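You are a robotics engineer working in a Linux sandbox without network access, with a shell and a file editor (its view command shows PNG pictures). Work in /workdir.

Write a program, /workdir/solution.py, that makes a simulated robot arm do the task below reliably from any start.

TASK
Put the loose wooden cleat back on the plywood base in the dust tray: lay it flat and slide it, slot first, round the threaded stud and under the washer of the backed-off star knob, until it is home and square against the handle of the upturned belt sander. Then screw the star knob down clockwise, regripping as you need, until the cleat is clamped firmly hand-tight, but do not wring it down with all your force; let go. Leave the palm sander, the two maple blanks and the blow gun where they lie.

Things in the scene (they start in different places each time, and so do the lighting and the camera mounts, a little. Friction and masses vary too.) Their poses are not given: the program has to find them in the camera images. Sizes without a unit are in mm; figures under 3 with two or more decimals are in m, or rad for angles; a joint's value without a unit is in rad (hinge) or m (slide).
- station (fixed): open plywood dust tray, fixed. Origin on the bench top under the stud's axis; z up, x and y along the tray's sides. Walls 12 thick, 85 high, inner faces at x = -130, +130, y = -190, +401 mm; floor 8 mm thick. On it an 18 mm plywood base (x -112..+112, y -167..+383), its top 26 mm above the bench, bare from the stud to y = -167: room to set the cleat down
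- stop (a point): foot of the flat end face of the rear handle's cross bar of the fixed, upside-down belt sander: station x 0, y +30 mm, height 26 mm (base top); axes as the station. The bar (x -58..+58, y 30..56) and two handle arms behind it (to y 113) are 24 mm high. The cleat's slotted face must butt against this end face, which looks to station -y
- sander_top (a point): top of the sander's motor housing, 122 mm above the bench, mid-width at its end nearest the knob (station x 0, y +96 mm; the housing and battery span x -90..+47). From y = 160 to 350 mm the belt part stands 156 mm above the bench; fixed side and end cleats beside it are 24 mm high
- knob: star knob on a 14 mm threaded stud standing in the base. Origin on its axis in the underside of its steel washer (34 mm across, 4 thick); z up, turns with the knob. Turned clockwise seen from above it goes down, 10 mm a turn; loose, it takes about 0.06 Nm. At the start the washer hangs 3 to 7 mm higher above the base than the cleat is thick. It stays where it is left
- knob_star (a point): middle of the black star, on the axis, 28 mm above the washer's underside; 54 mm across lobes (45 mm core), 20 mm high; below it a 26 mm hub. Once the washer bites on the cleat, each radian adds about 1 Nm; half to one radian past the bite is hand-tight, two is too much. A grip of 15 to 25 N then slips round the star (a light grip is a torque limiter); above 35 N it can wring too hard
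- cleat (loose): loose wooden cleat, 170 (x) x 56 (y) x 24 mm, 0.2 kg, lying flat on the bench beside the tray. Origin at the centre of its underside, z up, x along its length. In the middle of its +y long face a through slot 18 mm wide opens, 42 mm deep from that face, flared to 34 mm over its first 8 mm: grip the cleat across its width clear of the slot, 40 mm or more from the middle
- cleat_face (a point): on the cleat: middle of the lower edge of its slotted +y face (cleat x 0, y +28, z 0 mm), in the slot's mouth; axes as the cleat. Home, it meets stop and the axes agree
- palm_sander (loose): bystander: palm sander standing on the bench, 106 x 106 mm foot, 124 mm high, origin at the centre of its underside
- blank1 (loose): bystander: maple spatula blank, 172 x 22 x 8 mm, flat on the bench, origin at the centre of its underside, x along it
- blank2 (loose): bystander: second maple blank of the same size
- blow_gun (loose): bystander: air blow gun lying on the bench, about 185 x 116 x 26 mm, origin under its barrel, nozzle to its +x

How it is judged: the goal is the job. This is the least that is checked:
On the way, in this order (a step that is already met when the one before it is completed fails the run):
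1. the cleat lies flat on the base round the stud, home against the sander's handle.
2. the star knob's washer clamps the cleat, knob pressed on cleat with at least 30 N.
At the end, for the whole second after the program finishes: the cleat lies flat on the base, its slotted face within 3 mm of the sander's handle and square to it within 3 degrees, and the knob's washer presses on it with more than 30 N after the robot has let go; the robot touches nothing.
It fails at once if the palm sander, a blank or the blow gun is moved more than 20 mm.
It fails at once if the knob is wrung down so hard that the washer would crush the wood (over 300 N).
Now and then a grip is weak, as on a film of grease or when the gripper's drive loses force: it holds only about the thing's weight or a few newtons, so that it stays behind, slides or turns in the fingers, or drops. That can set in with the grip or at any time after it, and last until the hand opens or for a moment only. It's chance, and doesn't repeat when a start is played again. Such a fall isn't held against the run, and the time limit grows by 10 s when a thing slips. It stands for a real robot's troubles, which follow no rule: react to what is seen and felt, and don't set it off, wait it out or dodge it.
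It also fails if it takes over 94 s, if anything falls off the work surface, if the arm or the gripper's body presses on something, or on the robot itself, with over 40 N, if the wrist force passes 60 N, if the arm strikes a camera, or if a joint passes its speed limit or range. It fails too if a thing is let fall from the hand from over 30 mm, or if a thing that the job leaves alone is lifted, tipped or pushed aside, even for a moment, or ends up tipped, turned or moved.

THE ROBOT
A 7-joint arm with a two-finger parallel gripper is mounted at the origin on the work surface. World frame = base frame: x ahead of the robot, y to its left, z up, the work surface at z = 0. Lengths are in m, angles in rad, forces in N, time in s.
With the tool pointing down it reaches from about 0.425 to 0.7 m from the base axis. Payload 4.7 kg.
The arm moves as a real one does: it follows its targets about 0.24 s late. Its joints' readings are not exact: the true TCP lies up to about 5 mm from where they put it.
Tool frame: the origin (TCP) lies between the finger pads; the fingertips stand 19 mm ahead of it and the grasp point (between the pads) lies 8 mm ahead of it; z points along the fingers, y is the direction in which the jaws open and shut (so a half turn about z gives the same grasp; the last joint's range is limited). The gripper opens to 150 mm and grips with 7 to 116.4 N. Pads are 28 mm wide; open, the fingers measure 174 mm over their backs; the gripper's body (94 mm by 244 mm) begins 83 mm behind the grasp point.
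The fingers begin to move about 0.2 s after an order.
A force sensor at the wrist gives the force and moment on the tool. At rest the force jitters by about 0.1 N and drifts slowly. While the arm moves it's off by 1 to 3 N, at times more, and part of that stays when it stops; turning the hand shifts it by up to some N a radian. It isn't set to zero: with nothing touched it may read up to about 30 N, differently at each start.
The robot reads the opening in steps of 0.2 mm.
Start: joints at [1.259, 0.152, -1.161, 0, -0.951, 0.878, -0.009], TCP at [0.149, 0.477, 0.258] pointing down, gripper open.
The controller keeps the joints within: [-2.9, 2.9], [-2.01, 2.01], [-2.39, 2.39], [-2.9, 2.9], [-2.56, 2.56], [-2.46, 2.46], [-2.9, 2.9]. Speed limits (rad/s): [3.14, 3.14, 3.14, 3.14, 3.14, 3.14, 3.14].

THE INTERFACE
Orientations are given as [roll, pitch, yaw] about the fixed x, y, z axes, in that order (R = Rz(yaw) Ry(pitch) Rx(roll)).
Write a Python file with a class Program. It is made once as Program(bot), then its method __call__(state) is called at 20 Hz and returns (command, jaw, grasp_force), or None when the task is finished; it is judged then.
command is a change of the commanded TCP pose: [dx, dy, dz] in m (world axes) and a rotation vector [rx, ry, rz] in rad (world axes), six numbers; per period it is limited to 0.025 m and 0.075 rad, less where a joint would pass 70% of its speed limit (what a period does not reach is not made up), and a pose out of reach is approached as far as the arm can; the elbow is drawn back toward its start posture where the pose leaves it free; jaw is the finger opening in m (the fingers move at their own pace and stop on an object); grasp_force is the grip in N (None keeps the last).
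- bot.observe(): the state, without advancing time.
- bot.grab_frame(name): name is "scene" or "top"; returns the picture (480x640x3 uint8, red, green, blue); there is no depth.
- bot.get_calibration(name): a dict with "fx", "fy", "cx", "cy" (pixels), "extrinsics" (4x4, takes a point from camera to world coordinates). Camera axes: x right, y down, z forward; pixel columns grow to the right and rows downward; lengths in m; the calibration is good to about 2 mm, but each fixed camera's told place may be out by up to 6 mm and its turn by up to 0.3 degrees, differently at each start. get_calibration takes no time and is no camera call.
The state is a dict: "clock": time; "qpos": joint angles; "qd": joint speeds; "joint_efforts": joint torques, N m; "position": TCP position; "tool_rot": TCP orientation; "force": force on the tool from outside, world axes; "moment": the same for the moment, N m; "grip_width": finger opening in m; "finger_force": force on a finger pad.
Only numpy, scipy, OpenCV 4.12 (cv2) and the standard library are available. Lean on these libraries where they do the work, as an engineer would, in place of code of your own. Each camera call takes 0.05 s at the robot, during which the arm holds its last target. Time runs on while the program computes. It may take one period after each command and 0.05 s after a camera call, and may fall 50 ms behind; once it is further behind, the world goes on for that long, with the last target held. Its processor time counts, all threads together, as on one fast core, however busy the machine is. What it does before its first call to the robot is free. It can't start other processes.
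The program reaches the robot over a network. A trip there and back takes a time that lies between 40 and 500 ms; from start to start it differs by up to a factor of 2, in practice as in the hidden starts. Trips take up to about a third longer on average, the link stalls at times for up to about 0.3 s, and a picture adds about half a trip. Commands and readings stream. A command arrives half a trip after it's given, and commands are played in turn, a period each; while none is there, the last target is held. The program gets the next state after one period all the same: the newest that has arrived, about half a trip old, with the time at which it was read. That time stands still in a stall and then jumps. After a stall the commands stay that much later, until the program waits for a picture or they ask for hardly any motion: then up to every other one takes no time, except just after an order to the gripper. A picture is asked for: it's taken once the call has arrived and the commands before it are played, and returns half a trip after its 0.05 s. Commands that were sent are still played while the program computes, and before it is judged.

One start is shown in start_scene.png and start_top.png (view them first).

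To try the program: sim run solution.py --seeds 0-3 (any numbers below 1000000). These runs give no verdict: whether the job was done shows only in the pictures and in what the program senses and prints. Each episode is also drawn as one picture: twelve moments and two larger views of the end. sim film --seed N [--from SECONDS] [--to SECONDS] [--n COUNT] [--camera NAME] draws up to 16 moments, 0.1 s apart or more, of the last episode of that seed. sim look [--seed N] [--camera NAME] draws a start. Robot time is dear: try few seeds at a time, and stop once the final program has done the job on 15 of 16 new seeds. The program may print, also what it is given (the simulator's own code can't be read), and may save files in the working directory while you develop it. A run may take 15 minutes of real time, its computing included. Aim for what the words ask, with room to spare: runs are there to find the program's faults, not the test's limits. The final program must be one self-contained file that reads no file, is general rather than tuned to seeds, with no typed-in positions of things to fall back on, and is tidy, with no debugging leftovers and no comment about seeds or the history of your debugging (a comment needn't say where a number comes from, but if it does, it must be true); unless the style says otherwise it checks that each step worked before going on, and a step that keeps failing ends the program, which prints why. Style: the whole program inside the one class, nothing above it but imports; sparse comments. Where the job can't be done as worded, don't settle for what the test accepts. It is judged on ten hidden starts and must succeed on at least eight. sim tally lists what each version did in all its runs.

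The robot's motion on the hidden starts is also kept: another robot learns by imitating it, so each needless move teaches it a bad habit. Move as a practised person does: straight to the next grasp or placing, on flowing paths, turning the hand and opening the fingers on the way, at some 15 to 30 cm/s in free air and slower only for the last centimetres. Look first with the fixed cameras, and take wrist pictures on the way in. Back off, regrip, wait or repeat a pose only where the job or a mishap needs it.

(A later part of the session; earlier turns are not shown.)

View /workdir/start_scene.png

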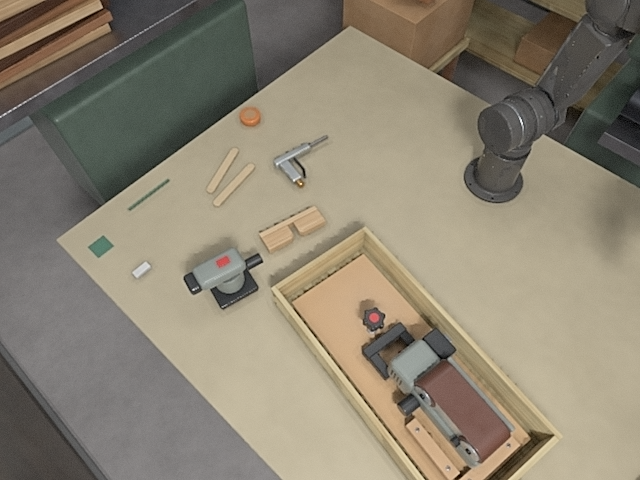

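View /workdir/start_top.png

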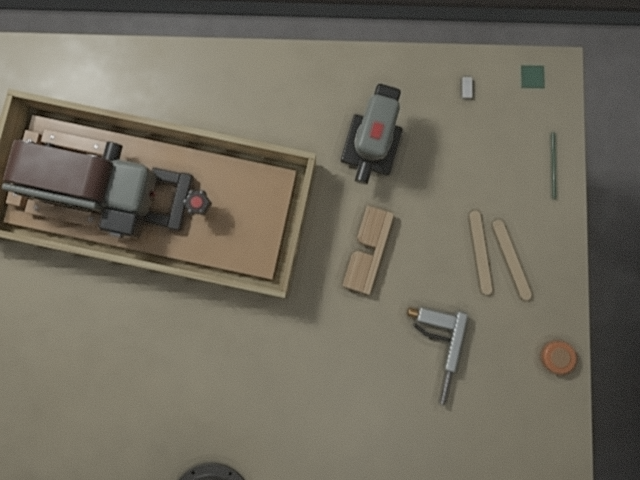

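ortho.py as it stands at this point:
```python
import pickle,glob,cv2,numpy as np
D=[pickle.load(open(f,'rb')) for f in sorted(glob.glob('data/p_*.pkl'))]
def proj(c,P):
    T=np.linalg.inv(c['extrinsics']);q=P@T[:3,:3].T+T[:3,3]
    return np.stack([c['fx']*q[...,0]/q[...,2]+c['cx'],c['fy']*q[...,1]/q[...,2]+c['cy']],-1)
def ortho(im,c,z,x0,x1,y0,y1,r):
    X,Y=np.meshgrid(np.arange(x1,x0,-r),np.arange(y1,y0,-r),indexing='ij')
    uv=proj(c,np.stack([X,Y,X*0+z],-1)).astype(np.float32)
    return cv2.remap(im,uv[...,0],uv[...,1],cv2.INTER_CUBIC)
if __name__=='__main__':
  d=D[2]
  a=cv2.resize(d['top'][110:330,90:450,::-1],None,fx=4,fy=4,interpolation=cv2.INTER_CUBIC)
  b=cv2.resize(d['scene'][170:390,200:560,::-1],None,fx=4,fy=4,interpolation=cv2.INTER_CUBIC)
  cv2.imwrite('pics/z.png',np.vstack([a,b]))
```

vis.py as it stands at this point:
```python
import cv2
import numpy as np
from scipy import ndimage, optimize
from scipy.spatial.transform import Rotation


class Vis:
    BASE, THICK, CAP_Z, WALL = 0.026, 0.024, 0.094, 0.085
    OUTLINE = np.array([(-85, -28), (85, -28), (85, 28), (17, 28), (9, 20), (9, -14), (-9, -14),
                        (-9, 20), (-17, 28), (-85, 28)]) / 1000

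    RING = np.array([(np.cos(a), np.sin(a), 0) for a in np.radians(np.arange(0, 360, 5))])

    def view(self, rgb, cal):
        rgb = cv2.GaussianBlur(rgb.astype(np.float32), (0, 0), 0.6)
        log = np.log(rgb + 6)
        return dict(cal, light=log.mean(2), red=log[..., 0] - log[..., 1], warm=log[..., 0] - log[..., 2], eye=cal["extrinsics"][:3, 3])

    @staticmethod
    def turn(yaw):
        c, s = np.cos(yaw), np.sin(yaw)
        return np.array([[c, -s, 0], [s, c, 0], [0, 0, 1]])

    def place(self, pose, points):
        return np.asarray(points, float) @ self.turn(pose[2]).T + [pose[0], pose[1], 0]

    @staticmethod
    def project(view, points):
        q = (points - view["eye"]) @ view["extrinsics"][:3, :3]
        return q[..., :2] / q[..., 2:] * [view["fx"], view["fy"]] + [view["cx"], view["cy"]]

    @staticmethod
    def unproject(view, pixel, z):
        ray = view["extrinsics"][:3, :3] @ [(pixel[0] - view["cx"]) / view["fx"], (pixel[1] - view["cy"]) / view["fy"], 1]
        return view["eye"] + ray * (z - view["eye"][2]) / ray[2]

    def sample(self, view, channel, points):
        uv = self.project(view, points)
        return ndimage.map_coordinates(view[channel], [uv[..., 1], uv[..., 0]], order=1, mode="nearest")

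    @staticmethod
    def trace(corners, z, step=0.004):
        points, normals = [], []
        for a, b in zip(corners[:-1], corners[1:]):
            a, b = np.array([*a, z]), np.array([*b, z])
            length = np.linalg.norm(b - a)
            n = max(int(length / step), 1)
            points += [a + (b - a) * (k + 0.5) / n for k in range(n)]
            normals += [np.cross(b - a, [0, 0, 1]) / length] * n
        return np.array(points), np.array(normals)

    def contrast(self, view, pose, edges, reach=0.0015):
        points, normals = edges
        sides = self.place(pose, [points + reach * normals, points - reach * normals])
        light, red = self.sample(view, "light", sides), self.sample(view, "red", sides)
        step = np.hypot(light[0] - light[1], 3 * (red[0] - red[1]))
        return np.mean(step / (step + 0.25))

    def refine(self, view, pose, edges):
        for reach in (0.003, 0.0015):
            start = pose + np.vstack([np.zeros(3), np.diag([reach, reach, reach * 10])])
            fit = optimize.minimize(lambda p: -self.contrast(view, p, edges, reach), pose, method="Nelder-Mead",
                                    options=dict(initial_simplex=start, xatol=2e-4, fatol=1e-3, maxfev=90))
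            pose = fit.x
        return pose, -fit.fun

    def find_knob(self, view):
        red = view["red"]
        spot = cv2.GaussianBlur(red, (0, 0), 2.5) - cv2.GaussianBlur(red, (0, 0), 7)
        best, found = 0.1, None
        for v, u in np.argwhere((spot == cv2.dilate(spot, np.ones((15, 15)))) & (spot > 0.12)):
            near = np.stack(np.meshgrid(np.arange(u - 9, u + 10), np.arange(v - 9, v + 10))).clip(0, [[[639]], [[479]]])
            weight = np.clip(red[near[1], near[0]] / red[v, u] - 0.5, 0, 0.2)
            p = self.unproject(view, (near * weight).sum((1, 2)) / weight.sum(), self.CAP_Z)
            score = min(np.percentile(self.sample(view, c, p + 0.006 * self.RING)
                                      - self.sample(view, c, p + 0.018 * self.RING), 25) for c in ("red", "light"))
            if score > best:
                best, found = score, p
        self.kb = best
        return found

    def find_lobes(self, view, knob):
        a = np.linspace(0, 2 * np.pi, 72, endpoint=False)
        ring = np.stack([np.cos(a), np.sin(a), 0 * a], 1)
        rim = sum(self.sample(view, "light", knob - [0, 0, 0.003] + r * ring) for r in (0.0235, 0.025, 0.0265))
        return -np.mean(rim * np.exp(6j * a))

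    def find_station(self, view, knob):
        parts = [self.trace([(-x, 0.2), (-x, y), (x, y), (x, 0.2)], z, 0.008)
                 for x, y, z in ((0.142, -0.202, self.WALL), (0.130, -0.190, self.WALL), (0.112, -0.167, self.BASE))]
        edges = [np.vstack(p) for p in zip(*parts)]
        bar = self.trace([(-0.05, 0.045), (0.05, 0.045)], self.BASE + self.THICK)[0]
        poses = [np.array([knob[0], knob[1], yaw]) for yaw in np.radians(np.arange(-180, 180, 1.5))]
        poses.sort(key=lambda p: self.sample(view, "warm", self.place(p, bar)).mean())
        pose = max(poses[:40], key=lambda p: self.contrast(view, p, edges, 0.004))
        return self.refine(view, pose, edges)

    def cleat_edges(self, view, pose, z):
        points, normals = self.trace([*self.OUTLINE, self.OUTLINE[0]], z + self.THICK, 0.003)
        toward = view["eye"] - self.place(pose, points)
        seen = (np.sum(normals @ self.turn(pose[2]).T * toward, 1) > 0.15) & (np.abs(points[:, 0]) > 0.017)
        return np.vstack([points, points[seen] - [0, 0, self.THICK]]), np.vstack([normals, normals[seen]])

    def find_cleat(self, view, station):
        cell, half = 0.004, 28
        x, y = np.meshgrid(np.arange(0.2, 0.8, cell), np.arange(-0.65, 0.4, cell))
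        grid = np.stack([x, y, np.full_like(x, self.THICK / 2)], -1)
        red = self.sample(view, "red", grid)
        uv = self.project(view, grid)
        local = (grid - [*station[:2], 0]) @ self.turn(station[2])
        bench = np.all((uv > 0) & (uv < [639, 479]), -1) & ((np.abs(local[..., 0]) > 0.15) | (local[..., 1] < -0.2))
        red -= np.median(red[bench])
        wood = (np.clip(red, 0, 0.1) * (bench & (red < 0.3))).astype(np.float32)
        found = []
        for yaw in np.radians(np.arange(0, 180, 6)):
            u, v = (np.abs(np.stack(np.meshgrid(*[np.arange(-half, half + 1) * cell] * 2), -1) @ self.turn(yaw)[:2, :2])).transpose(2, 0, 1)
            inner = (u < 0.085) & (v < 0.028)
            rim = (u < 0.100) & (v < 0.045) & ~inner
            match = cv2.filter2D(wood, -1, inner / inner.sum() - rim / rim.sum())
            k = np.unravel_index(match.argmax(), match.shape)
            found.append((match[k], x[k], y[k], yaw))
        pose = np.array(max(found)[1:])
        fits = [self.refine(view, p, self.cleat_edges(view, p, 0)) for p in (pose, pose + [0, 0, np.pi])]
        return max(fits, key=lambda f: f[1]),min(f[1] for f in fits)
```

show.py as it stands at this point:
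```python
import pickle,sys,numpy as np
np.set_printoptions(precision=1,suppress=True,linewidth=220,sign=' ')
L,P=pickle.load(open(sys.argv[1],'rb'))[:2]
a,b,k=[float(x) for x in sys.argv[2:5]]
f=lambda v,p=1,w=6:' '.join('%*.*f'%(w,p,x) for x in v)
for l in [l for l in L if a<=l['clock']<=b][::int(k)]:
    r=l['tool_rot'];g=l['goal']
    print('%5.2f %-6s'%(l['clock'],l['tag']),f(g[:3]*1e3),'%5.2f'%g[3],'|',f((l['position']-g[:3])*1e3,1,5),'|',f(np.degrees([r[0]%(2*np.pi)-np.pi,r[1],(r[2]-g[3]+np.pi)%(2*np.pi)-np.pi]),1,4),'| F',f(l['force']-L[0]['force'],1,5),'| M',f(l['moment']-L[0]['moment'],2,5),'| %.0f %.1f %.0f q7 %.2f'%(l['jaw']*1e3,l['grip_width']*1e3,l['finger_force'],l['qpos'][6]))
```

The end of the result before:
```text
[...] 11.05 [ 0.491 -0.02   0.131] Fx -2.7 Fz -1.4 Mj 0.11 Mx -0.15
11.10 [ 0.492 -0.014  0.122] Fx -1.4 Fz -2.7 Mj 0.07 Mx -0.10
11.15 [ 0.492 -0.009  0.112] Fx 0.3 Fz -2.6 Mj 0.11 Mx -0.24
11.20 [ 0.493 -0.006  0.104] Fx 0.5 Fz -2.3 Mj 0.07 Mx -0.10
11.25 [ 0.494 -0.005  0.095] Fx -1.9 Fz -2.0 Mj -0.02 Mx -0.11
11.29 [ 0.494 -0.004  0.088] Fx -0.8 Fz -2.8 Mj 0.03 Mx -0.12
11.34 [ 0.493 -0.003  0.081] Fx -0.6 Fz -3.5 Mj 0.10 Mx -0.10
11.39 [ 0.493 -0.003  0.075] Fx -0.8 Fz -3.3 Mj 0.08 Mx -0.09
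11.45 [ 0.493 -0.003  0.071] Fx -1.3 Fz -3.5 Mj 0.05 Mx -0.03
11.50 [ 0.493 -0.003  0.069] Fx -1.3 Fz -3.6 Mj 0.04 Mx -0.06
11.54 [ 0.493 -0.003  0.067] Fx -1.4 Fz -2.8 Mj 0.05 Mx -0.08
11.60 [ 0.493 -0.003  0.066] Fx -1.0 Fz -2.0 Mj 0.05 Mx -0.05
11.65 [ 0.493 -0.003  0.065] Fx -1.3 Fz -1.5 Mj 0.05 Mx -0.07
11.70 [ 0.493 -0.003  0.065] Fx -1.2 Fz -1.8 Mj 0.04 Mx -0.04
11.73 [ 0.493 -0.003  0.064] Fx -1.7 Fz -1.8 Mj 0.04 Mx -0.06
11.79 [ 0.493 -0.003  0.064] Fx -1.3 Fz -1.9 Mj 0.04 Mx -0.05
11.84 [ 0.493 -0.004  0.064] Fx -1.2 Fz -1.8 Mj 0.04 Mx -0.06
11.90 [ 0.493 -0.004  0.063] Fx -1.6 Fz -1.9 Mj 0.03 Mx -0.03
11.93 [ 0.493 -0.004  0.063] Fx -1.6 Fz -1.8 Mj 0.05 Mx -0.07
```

```bash
cd /workdir; cat > t5.py <<'E'
from ortho import *
from vis import Vis
V=Vis();T=[];T2=[]
for i,d in enumerate(D):
    v=V.view(d['top'],d['top_cal']);s=V.find_station(v,V.find_knob(v))[0];c=V.find_cleat(v,s)[0][0]
    x,y=np.meshgrid(np.arange(-.14,.18,.001),np.arange(.08,-.1,-.001))
    g=V.place(c,np.stack([x,y,x*0+.015],-1));uv=V.project(v,g).astype(np.float32)
    o=cv2.remap(d['top'][:,:,::-1],uv[...,0],uv[...,1],cv2.INTER_CUBIC)
    r=V.sample(v,'red',g);w=V.sample(v,'warm',g)
    m=np.hypot(r-np.median(r),w-np.median(w))
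    o2=cv2.cvtColor(np.clip(m*1000,0,255).astype(np.uint8),cv2.COLOR_GRAY2BGR)
    for q in(o,o2):
      for a,b in((-92,-41),(-92,54)): cv2.rectangle(q,(140+a,80-b),(140+a+28,80-b+13),(0,0,255))
    T.append(np.vstack([o,o2]))
cv2.imwrite('pics/z.png',np.vstack([np.hstack(T[k*5:k*5+5]) for k in range(4)]))
for i in (7,12):
  T2.append(np.hstack([np.vstack([ortho(D[i][n],D[i][n+'_cal'],z,.55,.7499,-.42,-.2201,.001)[:,:,::-1] for n in('top','scene')]) for z in(.03,.05,.07,.09,.11)]))
cv2.imwrite('pics/z2.png',np.vstack(T2))
E
python3 t5.py
```

View /workdir/pics/z.png

View /workdir/pics/z2.png

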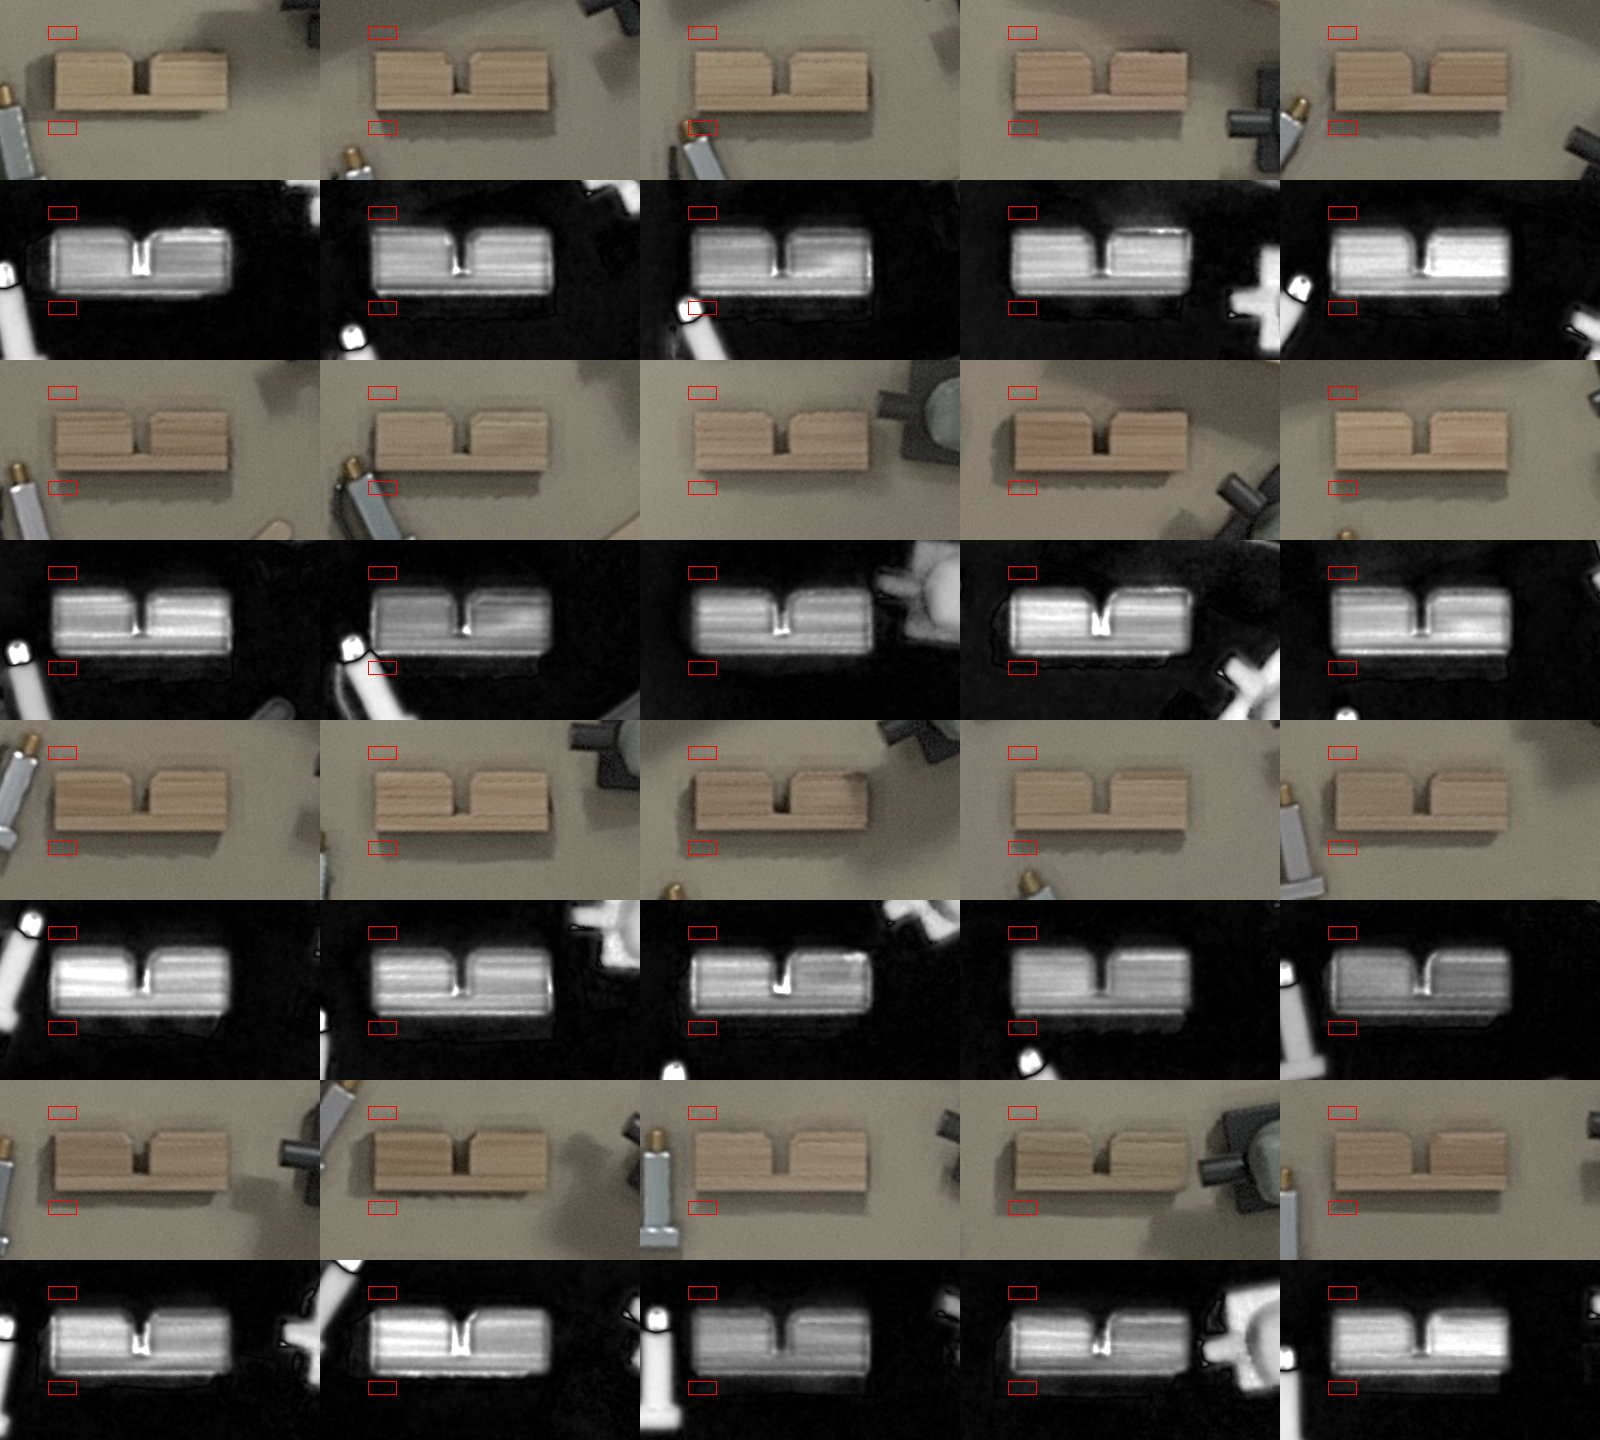

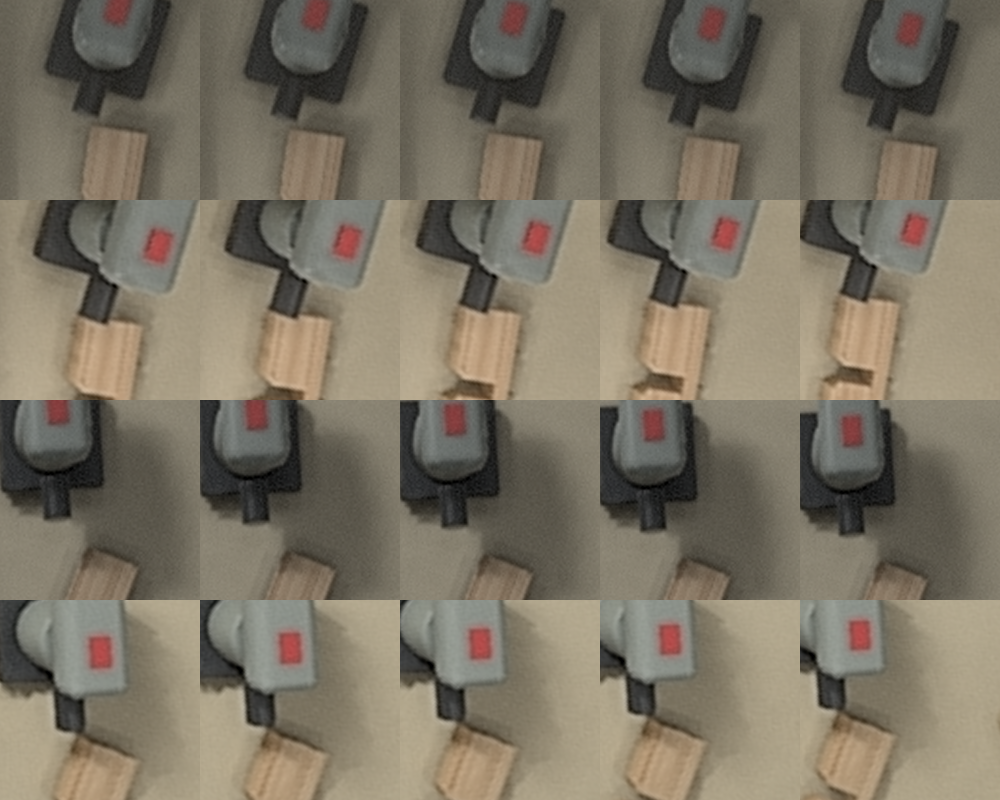

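```bash
cd /workdir; cat > solution.py <<'E'
import cv2
import numpy as np
from scipy import ndimage, optimize
from scipy.interpolate import BSpline


class Program:
    """Seats the cleat round the stud and tightens the star knob.

    Poses of things are (x, y, yaw), hand goals (x, y, z, yaw) with the tool pointing down.
    The steps are generators that yield once per control period.
    """

    DT = 0.05
    START = (0.149, 0.477, 0.258, -1.874)
    TIP = 0.019
    BASE, THICK, WALL, CAP, STAR = 0.026, 0.024, 0.085, 0.094, 0.083
    OUTLINE = np.array([(-85, -28), (85, -28), (85, 28), (17, 28), (9, 20), (9, -14), (-9, -14),
                        (-9, 20), (-17, 28), (-85, 28), (-85, -28)]) / 1000
    RING = np.array([(np.cos(a), np.sin(a), 0) for a in np.radians(np.arange(0, 360, 5))])
    RUNWAY, HOME = -0.072, 0.002  # station y of the cleat's centre
    END_GRIP = 0.079  # this far out, the leading finger passes beside the handle's bar
    GRIP_Z = 0.008
    OPEN = 0.082
    TIGHT = 0.85

    class Mishap(Exception):
        pass

    def __init__(self, bot):
        self.bot = bot
        self.goal = np.array(self.START)
        self.sent = self.goal.copy()
        self.jaw, self.grip = 0.15, 40
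        self.free_air = []
        self.recent = []
        self.steps = self.job()

    def __call__(self, state):
        self.state = state
        self.hand = np.array([*state["position"], self.sent[3] + self.wrap(state["tool_rot"][2] - self.sent[3])])
        self.recent = [*self.recent[-11:], np.array([self.hand[3], *state["force"], *state["moment"]])]
        try:
            next(self.steps)
        except StopIteration:
            return None
        except self.Mishap as why:
            print("Stopped:", why)
            return None
        step = self.goal - self.sent
        step /= max(1, np.linalg.norm(step[:3]) / 0.02, abs(step[3]) / 0.072)
        self.sent += step
        return [*step[:3], 0, 0, step[3]], self.jaw, self.grip

    # The job

    def job(self):
        view, cleat = self.survey()
        offset = self.choose_grip(view, cleat, 0)
        yield from self.pick(cleat, offset, 0)
        yield from self.carry(cleat, offset)
        yield from self.seat(offset)
        yield from self.tighten()

    def pick(self, cleat, offset, floor):
        self.mark("pick")
        self.jaw, self.grip = self.OPEN, 40
        grasp = self.over(cleat, offset, 0, floor + self.GRIP_Z)
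        above = grasp + [0, 0, 0.15 - floor, 0]
        yield from self.glide(*self.swing(above), above, grasp + [0, 0, 0.04, 0], grasp, watch=self.watch_empty)
        yield from self.settle(0.004, self.watch_empty)
        self.jaw = 0.04
        yield from self.wait(0.2, self.watch_empty)
        self.fit_bias()
        yield from self.close(0.056)

    def carry(self, cleat, offset):
        self.mark("carry")
        start = self.goal.copy()
        inward = -np.array([*start[:2], 0, 0]) / np.linalg.norm(start[:2])
        end = self.over(self.station, offset, self.RUNWAY, start[2] - self.TIP + self.BASE)
        high = self.TIP + self.GRIP_Z + self.WALL + 0.035
        lift, drop = start + 0.025 * inward, end.copy()
        lift[2] = drop[2] = high
        self.offset = offset
        yield from self.glide(start + [0, 0, 0.04, 0] + 0.004 * inward, lift, (lift + drop) / 2, drop, end + [0, 0, 0.003, 0],
                              speed=0.25, accel=0.4, watch=self.watch_held)
        yield from self.settle(0.008, self.watch_held)
        self.mark("touch")
        self.tare(4)
        if not (yield from self.feel(np.array([0, 0, -1.0]), 0.012, 5)):
            raise self.Mishap("the cleat did not meet the base")
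        self.goal[2] = self.hand[2] + 0.0003

    def seat(self, offset):
        self.mark("seat")
        ahead, across = self.turn(self.station[2])[:, 1], self.turn(self.station[2])[:, 0]
        self.look("scene"); self.look("top")
        self.tare(1)
        if abs(offset) < self.END_GRIP:
            yield from self.shift_grip(np.sign(offset) * self.END_GRIP - offset)
        origin, y, v = self.goal.copy(), self.RUNWAY, 0
        while True:
            self.watch_held()
            if -self.load()[:3] @ ahead > 9:
                break
            if y > self.HOME + 0.02:
                raise self.Mishap("the cleat did not meet the handle")
            v = min(v + 0.015, np.interp(y, [-0.048, -0.036, -0.018, -0.012], [0.07, 0.025, 0.025, 0.015]))
            y += v * self.DT
            self.goal[:3] += v * self.DT * ahead
            self.give(across)
            self.give(np.array([0, 0, 1.0]))
            yield
        self.goal[:3] += ((self.hand - self.goal)[:3] @ ahead + 0.0005) * ahead
        reached = self.RUNWAY + (self.hand - origin)[:3] @ ahead
        self.mark("home")
        print("reached", reached, "side", (self.goal - origin)[:3] @ across)
        self.jaw = self.OPEN
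        yield
        self.look("scene"); self.look("top")
        yield from self.release(0.064)

    def shift_grip(self, distance):
        self.mark("shift")
        self.jaw = 0.068
        yield from self.release(0.06)
        yield from self.glide(self.goal + [*(distance * self.turn(self.station[2])[:, 0]), 0], speed=0.1)
        yield from self.settle(0.003)
        self.tare(2)
        yield from self.close(0.056)

    def tighten(self):
        self.mark("wind")
        knob = self.over(self.station, 0, 0, self.STAR - 0.011)
        knob[3] = self.station_azimuth() - np.pi + 2.65
        clear = knob + [0, 0, 0.04, 0]
        rise = np.array([*self.goal[:2], clear[2], self.goal[3] + 0.3])
        yield from self.glide(self.goal + [0, 0, 0.03, 0], rise, clear - [0, 0, 0, 1.3], clear - [0, 0, 0, 0.5], knob,
                              watch=self.watch_empty)
        yield from self.settle(0.005, self.watch_empty)
        self.fit_bias()
        for grip in (22, 26, 30, 30):
            self.grip = grip
            tight = yield from self.stroke()
            self.mark("open")
            self.jaw = self.OPEN
            yield from self.release(0.064)
            if tight:
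                yield from self.glide(self.goal + [0, 0, 0.07, 0], speed=0.2)
                yield from self.wait(0.3)
                return
            yield from self.glide(self.goal + [0, 0, 0, 2.5])
            yield from self.settle(0.02)
        raise self.Mishap("the knob does not come tight")

    def stroke(self):
        self.mark("knob")
        yield from self.close(0.052, centre=True)
        self.mark("turn")
        rate, bite = 0, None
        while self.state["qpos"][6] + self.hand[3] - self.goal[3] < 2.82 or self.hand[3] - self.goal[3] > 0.03:
            torque = self.load(2)[5]
            if torque > self.TIGHT - 0.12:
                self.goal[3] = self.hand[3] - 0.06
                return True
            if bite is None and torque > 0.3:
                bite = self.hand[3]
            if bite is not None and bite - self.hand[3] > 1.3:
                break
            rate = min(rate + 0.1, 1.2)
            limit = self.hand[3] - min(self.TIGHT - torque, 2.83 - self.state["qpos"][6])
            step = max(self.goal[3] - rate * self.DT, limit) - self.goal[3]
            self.goal += [0, 0, step * 0.01 / (2 * np.pi), step]
            self.centre()
            yield
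        return False

    def mark(self, tag):
        self.tag = tag

    # Motion and touch

    def station_azimuth(self):
        return np.arctan2(self.station[1], self.station[0])

    def over(self, pose, x, y, tip_height):
        return np.array([*self.place(pose, [x, y, tip_height + self.TIP]), pose[2] - np.pi])

    def swing(self, end):
        """Waypoints on an arc about the robot's base, from the present goal to end."""
        a, b = (np.array([np.hypot(*p[:2]), np.arctan2(p[1], p[0]), p[2], p[3]]) for p in (self.goal, end))
        points = np.linspace(a, b, int(abs(b[1] - a[1]) / 0.35) + 2)[1:-1]
        return [np.array([r * np.cos(t), r * np.sin(t), max(z, 0.215), yaw]) for r, t, z, yaw in points]

    def glide(self, *points, speed=0.28, accel=0.5, watch=None):
        scale = np.array([1, 1, 1, 0.2])
        controls = np.array([self.goal, *points]) * scale
        k = min(2, len(points))
        knots = np.r_[[0] * k, np.linspace(0, 1, len(controls) - k + 1), [1] * k]
        path = BSpline(knots, controls, k)(np.linspace(0, 1, 300))
        length = np.r_[0, np.cumsum(np.linalg.norm(np.diff(path, axis=0), axis=1))]
        done = v = 0
        while done < length[-1]:
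            v = min(v + accel * self.DT, speed, np.sqrt(2 * accel * (length[-1] - done)))
            done += v * self.DT
            self.goal = np.array([np.interp(done, length, axis) for axis in path.T]) / scale
            yield from self.wait(self.DT, watch)

    def wait(self, seconds, watch=None):
        for _ in range(round(seconds / self.DT)):
            yield
            if watch:
                watch()

    def settle(self, within, watch=None):
        for _ in range(40):
            if np.linalg.norm((self.goal - self.hand) * [1, 1, 1, 0.1]) < within:
                return
            yield from self.wait(self.DT, watch)

    def feel(self, direction, reach, force):
        for _ in range(round(reach / 0.0005) + 8):
            if -self.load()[:3] @ direction > force:
                return True
            self.goal[:3] += 0.0005 * direction
            yield
        return False

    def close(self, width, centre=False):
        self.jaw = 0.04
        widths = []
        for _ in range(30):
            yield
            if centre:
                self.centre()
            widths.append(self.state["grip_width"])
            if len(widths) > 2 and widths[-1] < width + 0.005 and abs(widths[-1] - widths[-3]) < 0.0005:
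                break
        if abs(widths[-1] - width) > 0.005:
            raise self.Mishap("the fingers closed to %.0f mm" % (1000 * widths[-1]))

    def release(self, width):
        for _ in range(30):
            if self.state["grip_width"] > width:
                return
            yield
        raise self.Mishap("the fingers do not open")

    def give(self, axis):
        """Moves the goal to where the force along axis lets go."""
        force = self.load()[:3] @ axis
        if abs(force) > 3.5:
            axis = axis * np.sign(force)
            gap = (self.hand - self.goal)[:3] @ axis + 0.00005 * (abs(force) - 3.5)
            self.goal[:3] += 0.4 * max(gap, 0) * axis

    def centre(self):
        force = self.load()[:3] * [1, 1, 0]
        self.give(force / (np.linalg.norm(force) + 1e-9))

    def watch_empty(self):
        self.free_air.append(self.recent[-1])

    def watch_held(self):
        if self.state["grip_width"] < 0.05:
            raise self.Mishap("the cleat left the fingers")

    def fit_bias(self):
        """Part of the sensor's offset turns with the hand, so it is fitted against yaw."""
        data = np.array(self.free_air)
        yaw = data[:, 0]
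        spin = np.stack([yaw ** 0, np.exp(1j * yaw)], 1)
        planar = np.linalg.lstsq(spin, data[:, [1, 4]] + 1j * data[:, [2, 5]], rcond=None)[0][1]
        waves = np.stack([yaw ** 0, np.cos(yaw), np.sin(yaw)], 1)
        twist = np.linalg.lstsq(waves, data[:, 6], rcond=None)[0][1:]
        self.swing_bias = np.array([planar[0], -1j * planar[0], 0, planar[1], -1j * planar[1], twist[0] - 1j * twist[1]])
        self.tare(3)

    def steady(self, count):
        data = np.array(self.recent[-count:])
        return np.mean(data[:, 1:] - np.real(np.exp(1j * data[:, :1]) * self.swing_bias), 0)

    def tare(self, count):
        self.zero = self.steady(count)

    def load(self, count=1):
        return self.steady(count) - self.zero

    # Vision

    def survey(self):
        views = {name: self.look(name) for name in ("top", "scene")}
        found = {name: self.find_station(view) for name, view in views.items()}
        top, scene = found["top"], found["scene"]
        scene[2] = top[2] + self.wrap(scene[2] - top[2])
        if np.linalg.norm((top - scene) * [1, 1, 0.5]) > 0.03:
            raise self.Mishap("the cameras disagree on where the tray is")
        self.station = (top + scene) / 2
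        self.first = views
        self.shift = {name: np.array([*(self.station - pose)[:2], 0]) for name, pose in found.items()}
        for name, view in views.items():
            view["eye"] = view["eye"] + self.shift[name]
        return views["top"], self.find_cleat(views["top"])

    def look(self, name):
        rgb = cv2.GaussianBlur(self.bot.grab_frame(name).astype(np.float32), (0, 0), 0.6)
        r, g, b = cv2.split(cv2.log(rgb + 6))
        camera = self.bot.get_calibration(name)
        eye = camera["extrinsics"][:3, 3] + getattr(self, "shift", {}).get(name, 0)
        return dict(camera, eye=eye, light=(r + g + b) / 3, red=r - g, warm=r - b)

    def find_knob(self, view):
        red = view["red"]
        spot = cv2.GaussianBlur(red, (0, 0), 2.5) - cv2.GaussianBlur(red, (0, 0), 7)
        best, found = 0.1, None
        for v, u in np.argwhere((spot == cv2.dilate(spot, np.ones((15, 15)))) & (spot > 0.12)):
            p = self.unproject(view, (u, v), self.CAP)
            score = min(np.percentile(self.sample(view, channel, p + 0.005 * self.RING)
                                      - self.sample(view, channel, p + 0.018 * self.RING), 25)
                        for channel in ("red", "light"))
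            if score > best:
                best, found = score, p
        if found is None:
            raise self.Mishap("the knob's red cap is not to be seen")
        return found

    def find_station(self, view):
        knob = self.find_knob(view)
        rims = [self.trace([(-x, 0.2), (-x, y), (x, y), (x, 0.2)], z, 0.008)
                for x, y, z in ((0.142, -0.202, self.WALL), (0.130, -0.190, self.WALL), (0.112, -0.167, self.BASE))]
        edges = [np.vstack(part) for part in zip(*rims)]
        bar = self.trace([(-0.05, 0.045), (0.05, 0.045)], self.BASE + self.THICK, 0.004)[0]
        poses = [np.array([knob[0], knob[1], yaw]) for yaw in np.radians(np.arange(-180, 180, 1.5))]
        poses.sort(key=lambda pose: self.sample(view, "warm", self.place(pose, bar)).mean())
        pose = max(poses[:40], key=lambda pose: self.contrast(view, pose, edges, 0.004))
        return self.refine(view, pose, edges)[0]

    def find_cleat(self, view):
        cell = 0.004
        x, y = np.meshgrid(np.arange(0.2, 0.8, cell), np.arange(-0.65, 0.4, cell))
        grid = np.stack([x, y, np.full_like(x, self.THICK / 2)], -1)
        pixels, local = self.project(view, grid), self.within(self.station, grid)
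        bench = np.all((pixels > 0) & (pixels < [639, 479]), -1) & ((np.abs(local[..., 0]) > 0.15) | (local[..., 1] < -0.2))
        red = self.sample(view, "red", grid)
        red -= np.median(red[bench])
        wood = (np.clip(red, 0, 0.1) * (bench & (red < 0.3))).astype(np.float32)
        patch = np.stack(np.meshgrid(*[np.arange(-28, 29) * cell] * 2), -1)
        found = []
        for yaw in np.radians(np.arange(-90, 90, 6)):
            size = np.abs(patch @ self.turn(yaw)[:2, :2])
            inner = np.all(size < [0.085, 0.028], -1)
            rim = np.all(size < [0.100, 0.045], -1) & ~inner
            match = cv2.filter2D(wood, -1, inner / inner.sum() - rim / rim.sum())
            k = np.unravel_index(match.argmax(), match.shape)
            found.append((match[k], x[k], y[k], yaw))
        pose = np.array(max(found)[1:])
        fits = [self.refine(view, p, self.cleat_edges(view, p, 0)) for p in (pose, pose + [0, 0, np.pi])]
        return max(fits, key=lambda fit: fit[1])[0]

    def choose_grip(self, view, cleat, floor):
        cell = 0.002
        x, y = np.meshgrid(np.arange(-0.14, 0.14, cell), np.arange(-0.1, 0.1, cell))
        grid = self.place(cleat, np.stack([x, y, np.full_like(x, 0.015)], -1))
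        red, warm = self.sample(view, "red", grid), self.sample(view, "warm", grid)
        other = np.hypot(red - np.median(red), warm - np.median(warm)) > 0.09
        other &= (np.abs(x) > 0.094) | (np.abs(y) > 0.037)
        other = cv2.morphologyEx(other.astype(np.uint8), cv2.MORPH_OPEN, np.ones((3, 3), np.uint8))
        distance = ndimage.distance_transform_edt(other == 0) * cell
        beside = np.abs(np.abs(y) - self.OPEN / 2 - 0.006) < 0.007
        offsets = (-self.END_GRIP, -0.05, -0.042, 0.045)
        room = [min(distance[beside & (np.abs(x - offset) < 0.014)].min(), 0.012) for offset in offsets]
        return offsets[np.argmax(room)]

    def cleat_edges(self, view, pose, floor):
        points, normals = self.trace(self.OUTLINE, floor + self.THICK, 0.003)
        facing = np.sum(normals @ self.turn(pose[2]).T * (view["eye"] - self.place(pose, points)), 1)
        foot = (facing > 0.15) & (np.abs(points[:, 0]) > 0.017)
        return np.vstack([points, points[foot] - [0, 0, self.THICK]]), np.vstack([normals, normals[foot]])

    def refine(self, view, pose, edges):
        for reach in (0.003, 0.0015):
            simplex = pose + np.vstack([np.zeros(3), np.diag([reach, reach, 10 * reach])])
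            fit = optimize.minimize(lambda p: -self.contrast(view, p, edges, reach), pose, method="Nelder-Mead",
                                    options=dict(initial_simplex=simplex, xatol=2e-4, fatol=1e-3, maxfev=90))
            pose = fit.x
        return pose, -fit.fun

    def contrast(self, view, pose, edges, reach):
        points, normals = edges
        sides = self.place(pose, [points + reach * normals, points - reach * normals])
        light, red = self.sample(view, "light", sides), self.sample(view, "red", sides)
        step = np.hypot(light[0] - light[1], 3 * (red[0] - red[1]))
        return np.mean(step / (step + 0.25))

    def sample(self, view, channel, points):
        pixels = self.project(view, points)
        return ndimage.map_coordinates(view[channel], [pixels[..., 1], pixels[..., 0]], order=1, mode="nearest")

    # Geometry

    @staticmethod
    def trace(corners, z, spacing):
        points, normals = [], []
        for a, b in zip(corners[:-1], corners[1:]):
            a, b = np.array([*a, z]), np.array([*b, z])
            length = np.linalg.norm(b - a)
            n = max(int(length / spacing), 1)
            points += [a + (b - a) * (k + 0.5) / n for k in range(n)]
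            normals += [np.cross(b - a, [0, 0, 1]) / length] * n
        return np.array(points), np.array(normals)

    @staticmethod
    def project(view, points):
        q = (points - view["eye"]) @ view["extrinsics"][:3, :3]
        return q[..., :2] / q[..., 2:] * [view["fx"], view["fy"]] + [view["cx"], view["cy"]]

    @staticmethod
    def unproject(view, pixel, z):
        ray = view["extrinsics"][:3, :3] @ [(pixel[0] - view["cx"]) / view["fx"], (pixel[1] - view["cy"]) / view["fy"], 1]
        return view["eye"] + ray * (z - view["eye"][2]) / ray[2]

    def place(self, pose, points):
        return np.asarray(points) @ self.turn(pose[2]).T + [pose[0], pose[1], 0]

    def within(self, pose, points):
        return (np.asarray(points) - [pose[0], pose[1], 0]) @ self.turn(pose[2])

    @staticmethod
    def turn(yaw):
        c, s = np.cos(yaw), np.sin(yaw)
        return np.array([[c, -s, 0], [s, c, 0], [0, 0, 1]])

    @staticmethod
    def wrap(angle):
        return (angle + np.pi) % (2 * np.pi) - np.pi
E
cat > devtail.py <<'E'

import pickle, time, traceback
Base = Program
class Spy:
    def __init__(s, bot, owner): s.bot, s.owner = bot, owner
    def observe(s): return s.bot.observe()
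    def get_calibration(s, n): return s.bot.get_calibration(n)
    def grab_frame(s, n):
        im = s.bot.grab_frame(n); o = s.owner
        o.pics[('%s%d' % (o.tag, len(o.pics)) if o.tag != 'start' else 'start', n)] = (im, s.bot.get_calibration(n), o.state)
        return im
class Program(Base):
    def __init__(s, bot):
        s.log, s.pics, s.tag = [], {}, 'start'
        Base.__init__(s, Spy(bot, s))
    def __call__(s, state):
        try: r = Base.__call__(s, state)
        except Exception: traceback.print_exc(); print(traceback.format_exc()); r = None
        s.log.append(dict(state, goal=s.sent.copy(), jaw=s.jaw, grip=s.grip, tag=s.tag, load=s.load() if hasattr(s, 'zero') else np.zeros(6)))
        if r is None:
            s.tag = 'end'; s.look('scene'); s.look('top')
            name = 'data/r_%d.pkl' % (time.time() * 1000 % 1e8)
            pickle.dump((s.log, s.pics, dict(station=getattr(s,'station',None), shift=getattr(s,'shift',None))), open(name, 'wb')); print(name)
        return r
def _tag(name):
    f = getattr(Base, name)
    def g(s, *a, **k):
        s.tag = name[:6]
        return (yield from f(s, *a, **k))
    setattr(Program, name, g)
E
cat > show.py <<'E'
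import pickle,sys,numpy as np
L,P,X=pickle.load(open(sys.argv[1],'rb'))
a,b,k=[float(x) for x in sys.argv[2:5]]
f=lambda v,p=1,w=6:' '.join('%*.*f'%(w,p,x) for x in v)
s=X['station'];c,n=np.cos(s[2]),np.sin(s[2]);R=np.array([[c,-n,0],[n,c,0],[0,0,1]]);o=np.array([s[0],s[1],0])
for l in [l for l in L if a<=l['clock']<=b][::int(k)]:
    r=l['tool_rot'];g=l['goal'];y=g[3]+(r[2]-g[3]+np.pi)%(2*np.pi)-np.pi;j=np.array([-np.sin(y),np.cos(y),0])
    print('%5.2f %-6s'%(l['clock'],l['tag']),f((l['position']-o)@R*1e3),'%5.2f'%y,'|',f((g[:3]-l['position'])@R*1e3,1,5),'%5.2f'%(g[3]-y),'| F',f(l['load'][:3]@R,1,5),'| Mj,z',f([-l['load'][3:]@j,l['load'][5]],2,5),'| %.0f %.1f %.0f q7 %.2f'%(l['jaw']*1e3,l['grip_width']*1e3,l['finger_force'],l['qpos'][6]))
E
cat solution.py devtail.py > dev.py; sim run dev.py --seeds 0
```

```text
seed 0: ran (22.9 s, 0.33 s of it while the program computed)
  peaks (forces smoothed over 0.04 s; joint_speed as a share of its limit): {'wrist_N': 23.54, 'joint_speed': 0.44}
  printed:
    reached -0.02303240091235484 side -1.6074478584790606e-16
    data/r_17847744.pkl
seed 0 drawn, picture: /workdir/pics/film_22_0.png
1 run
```

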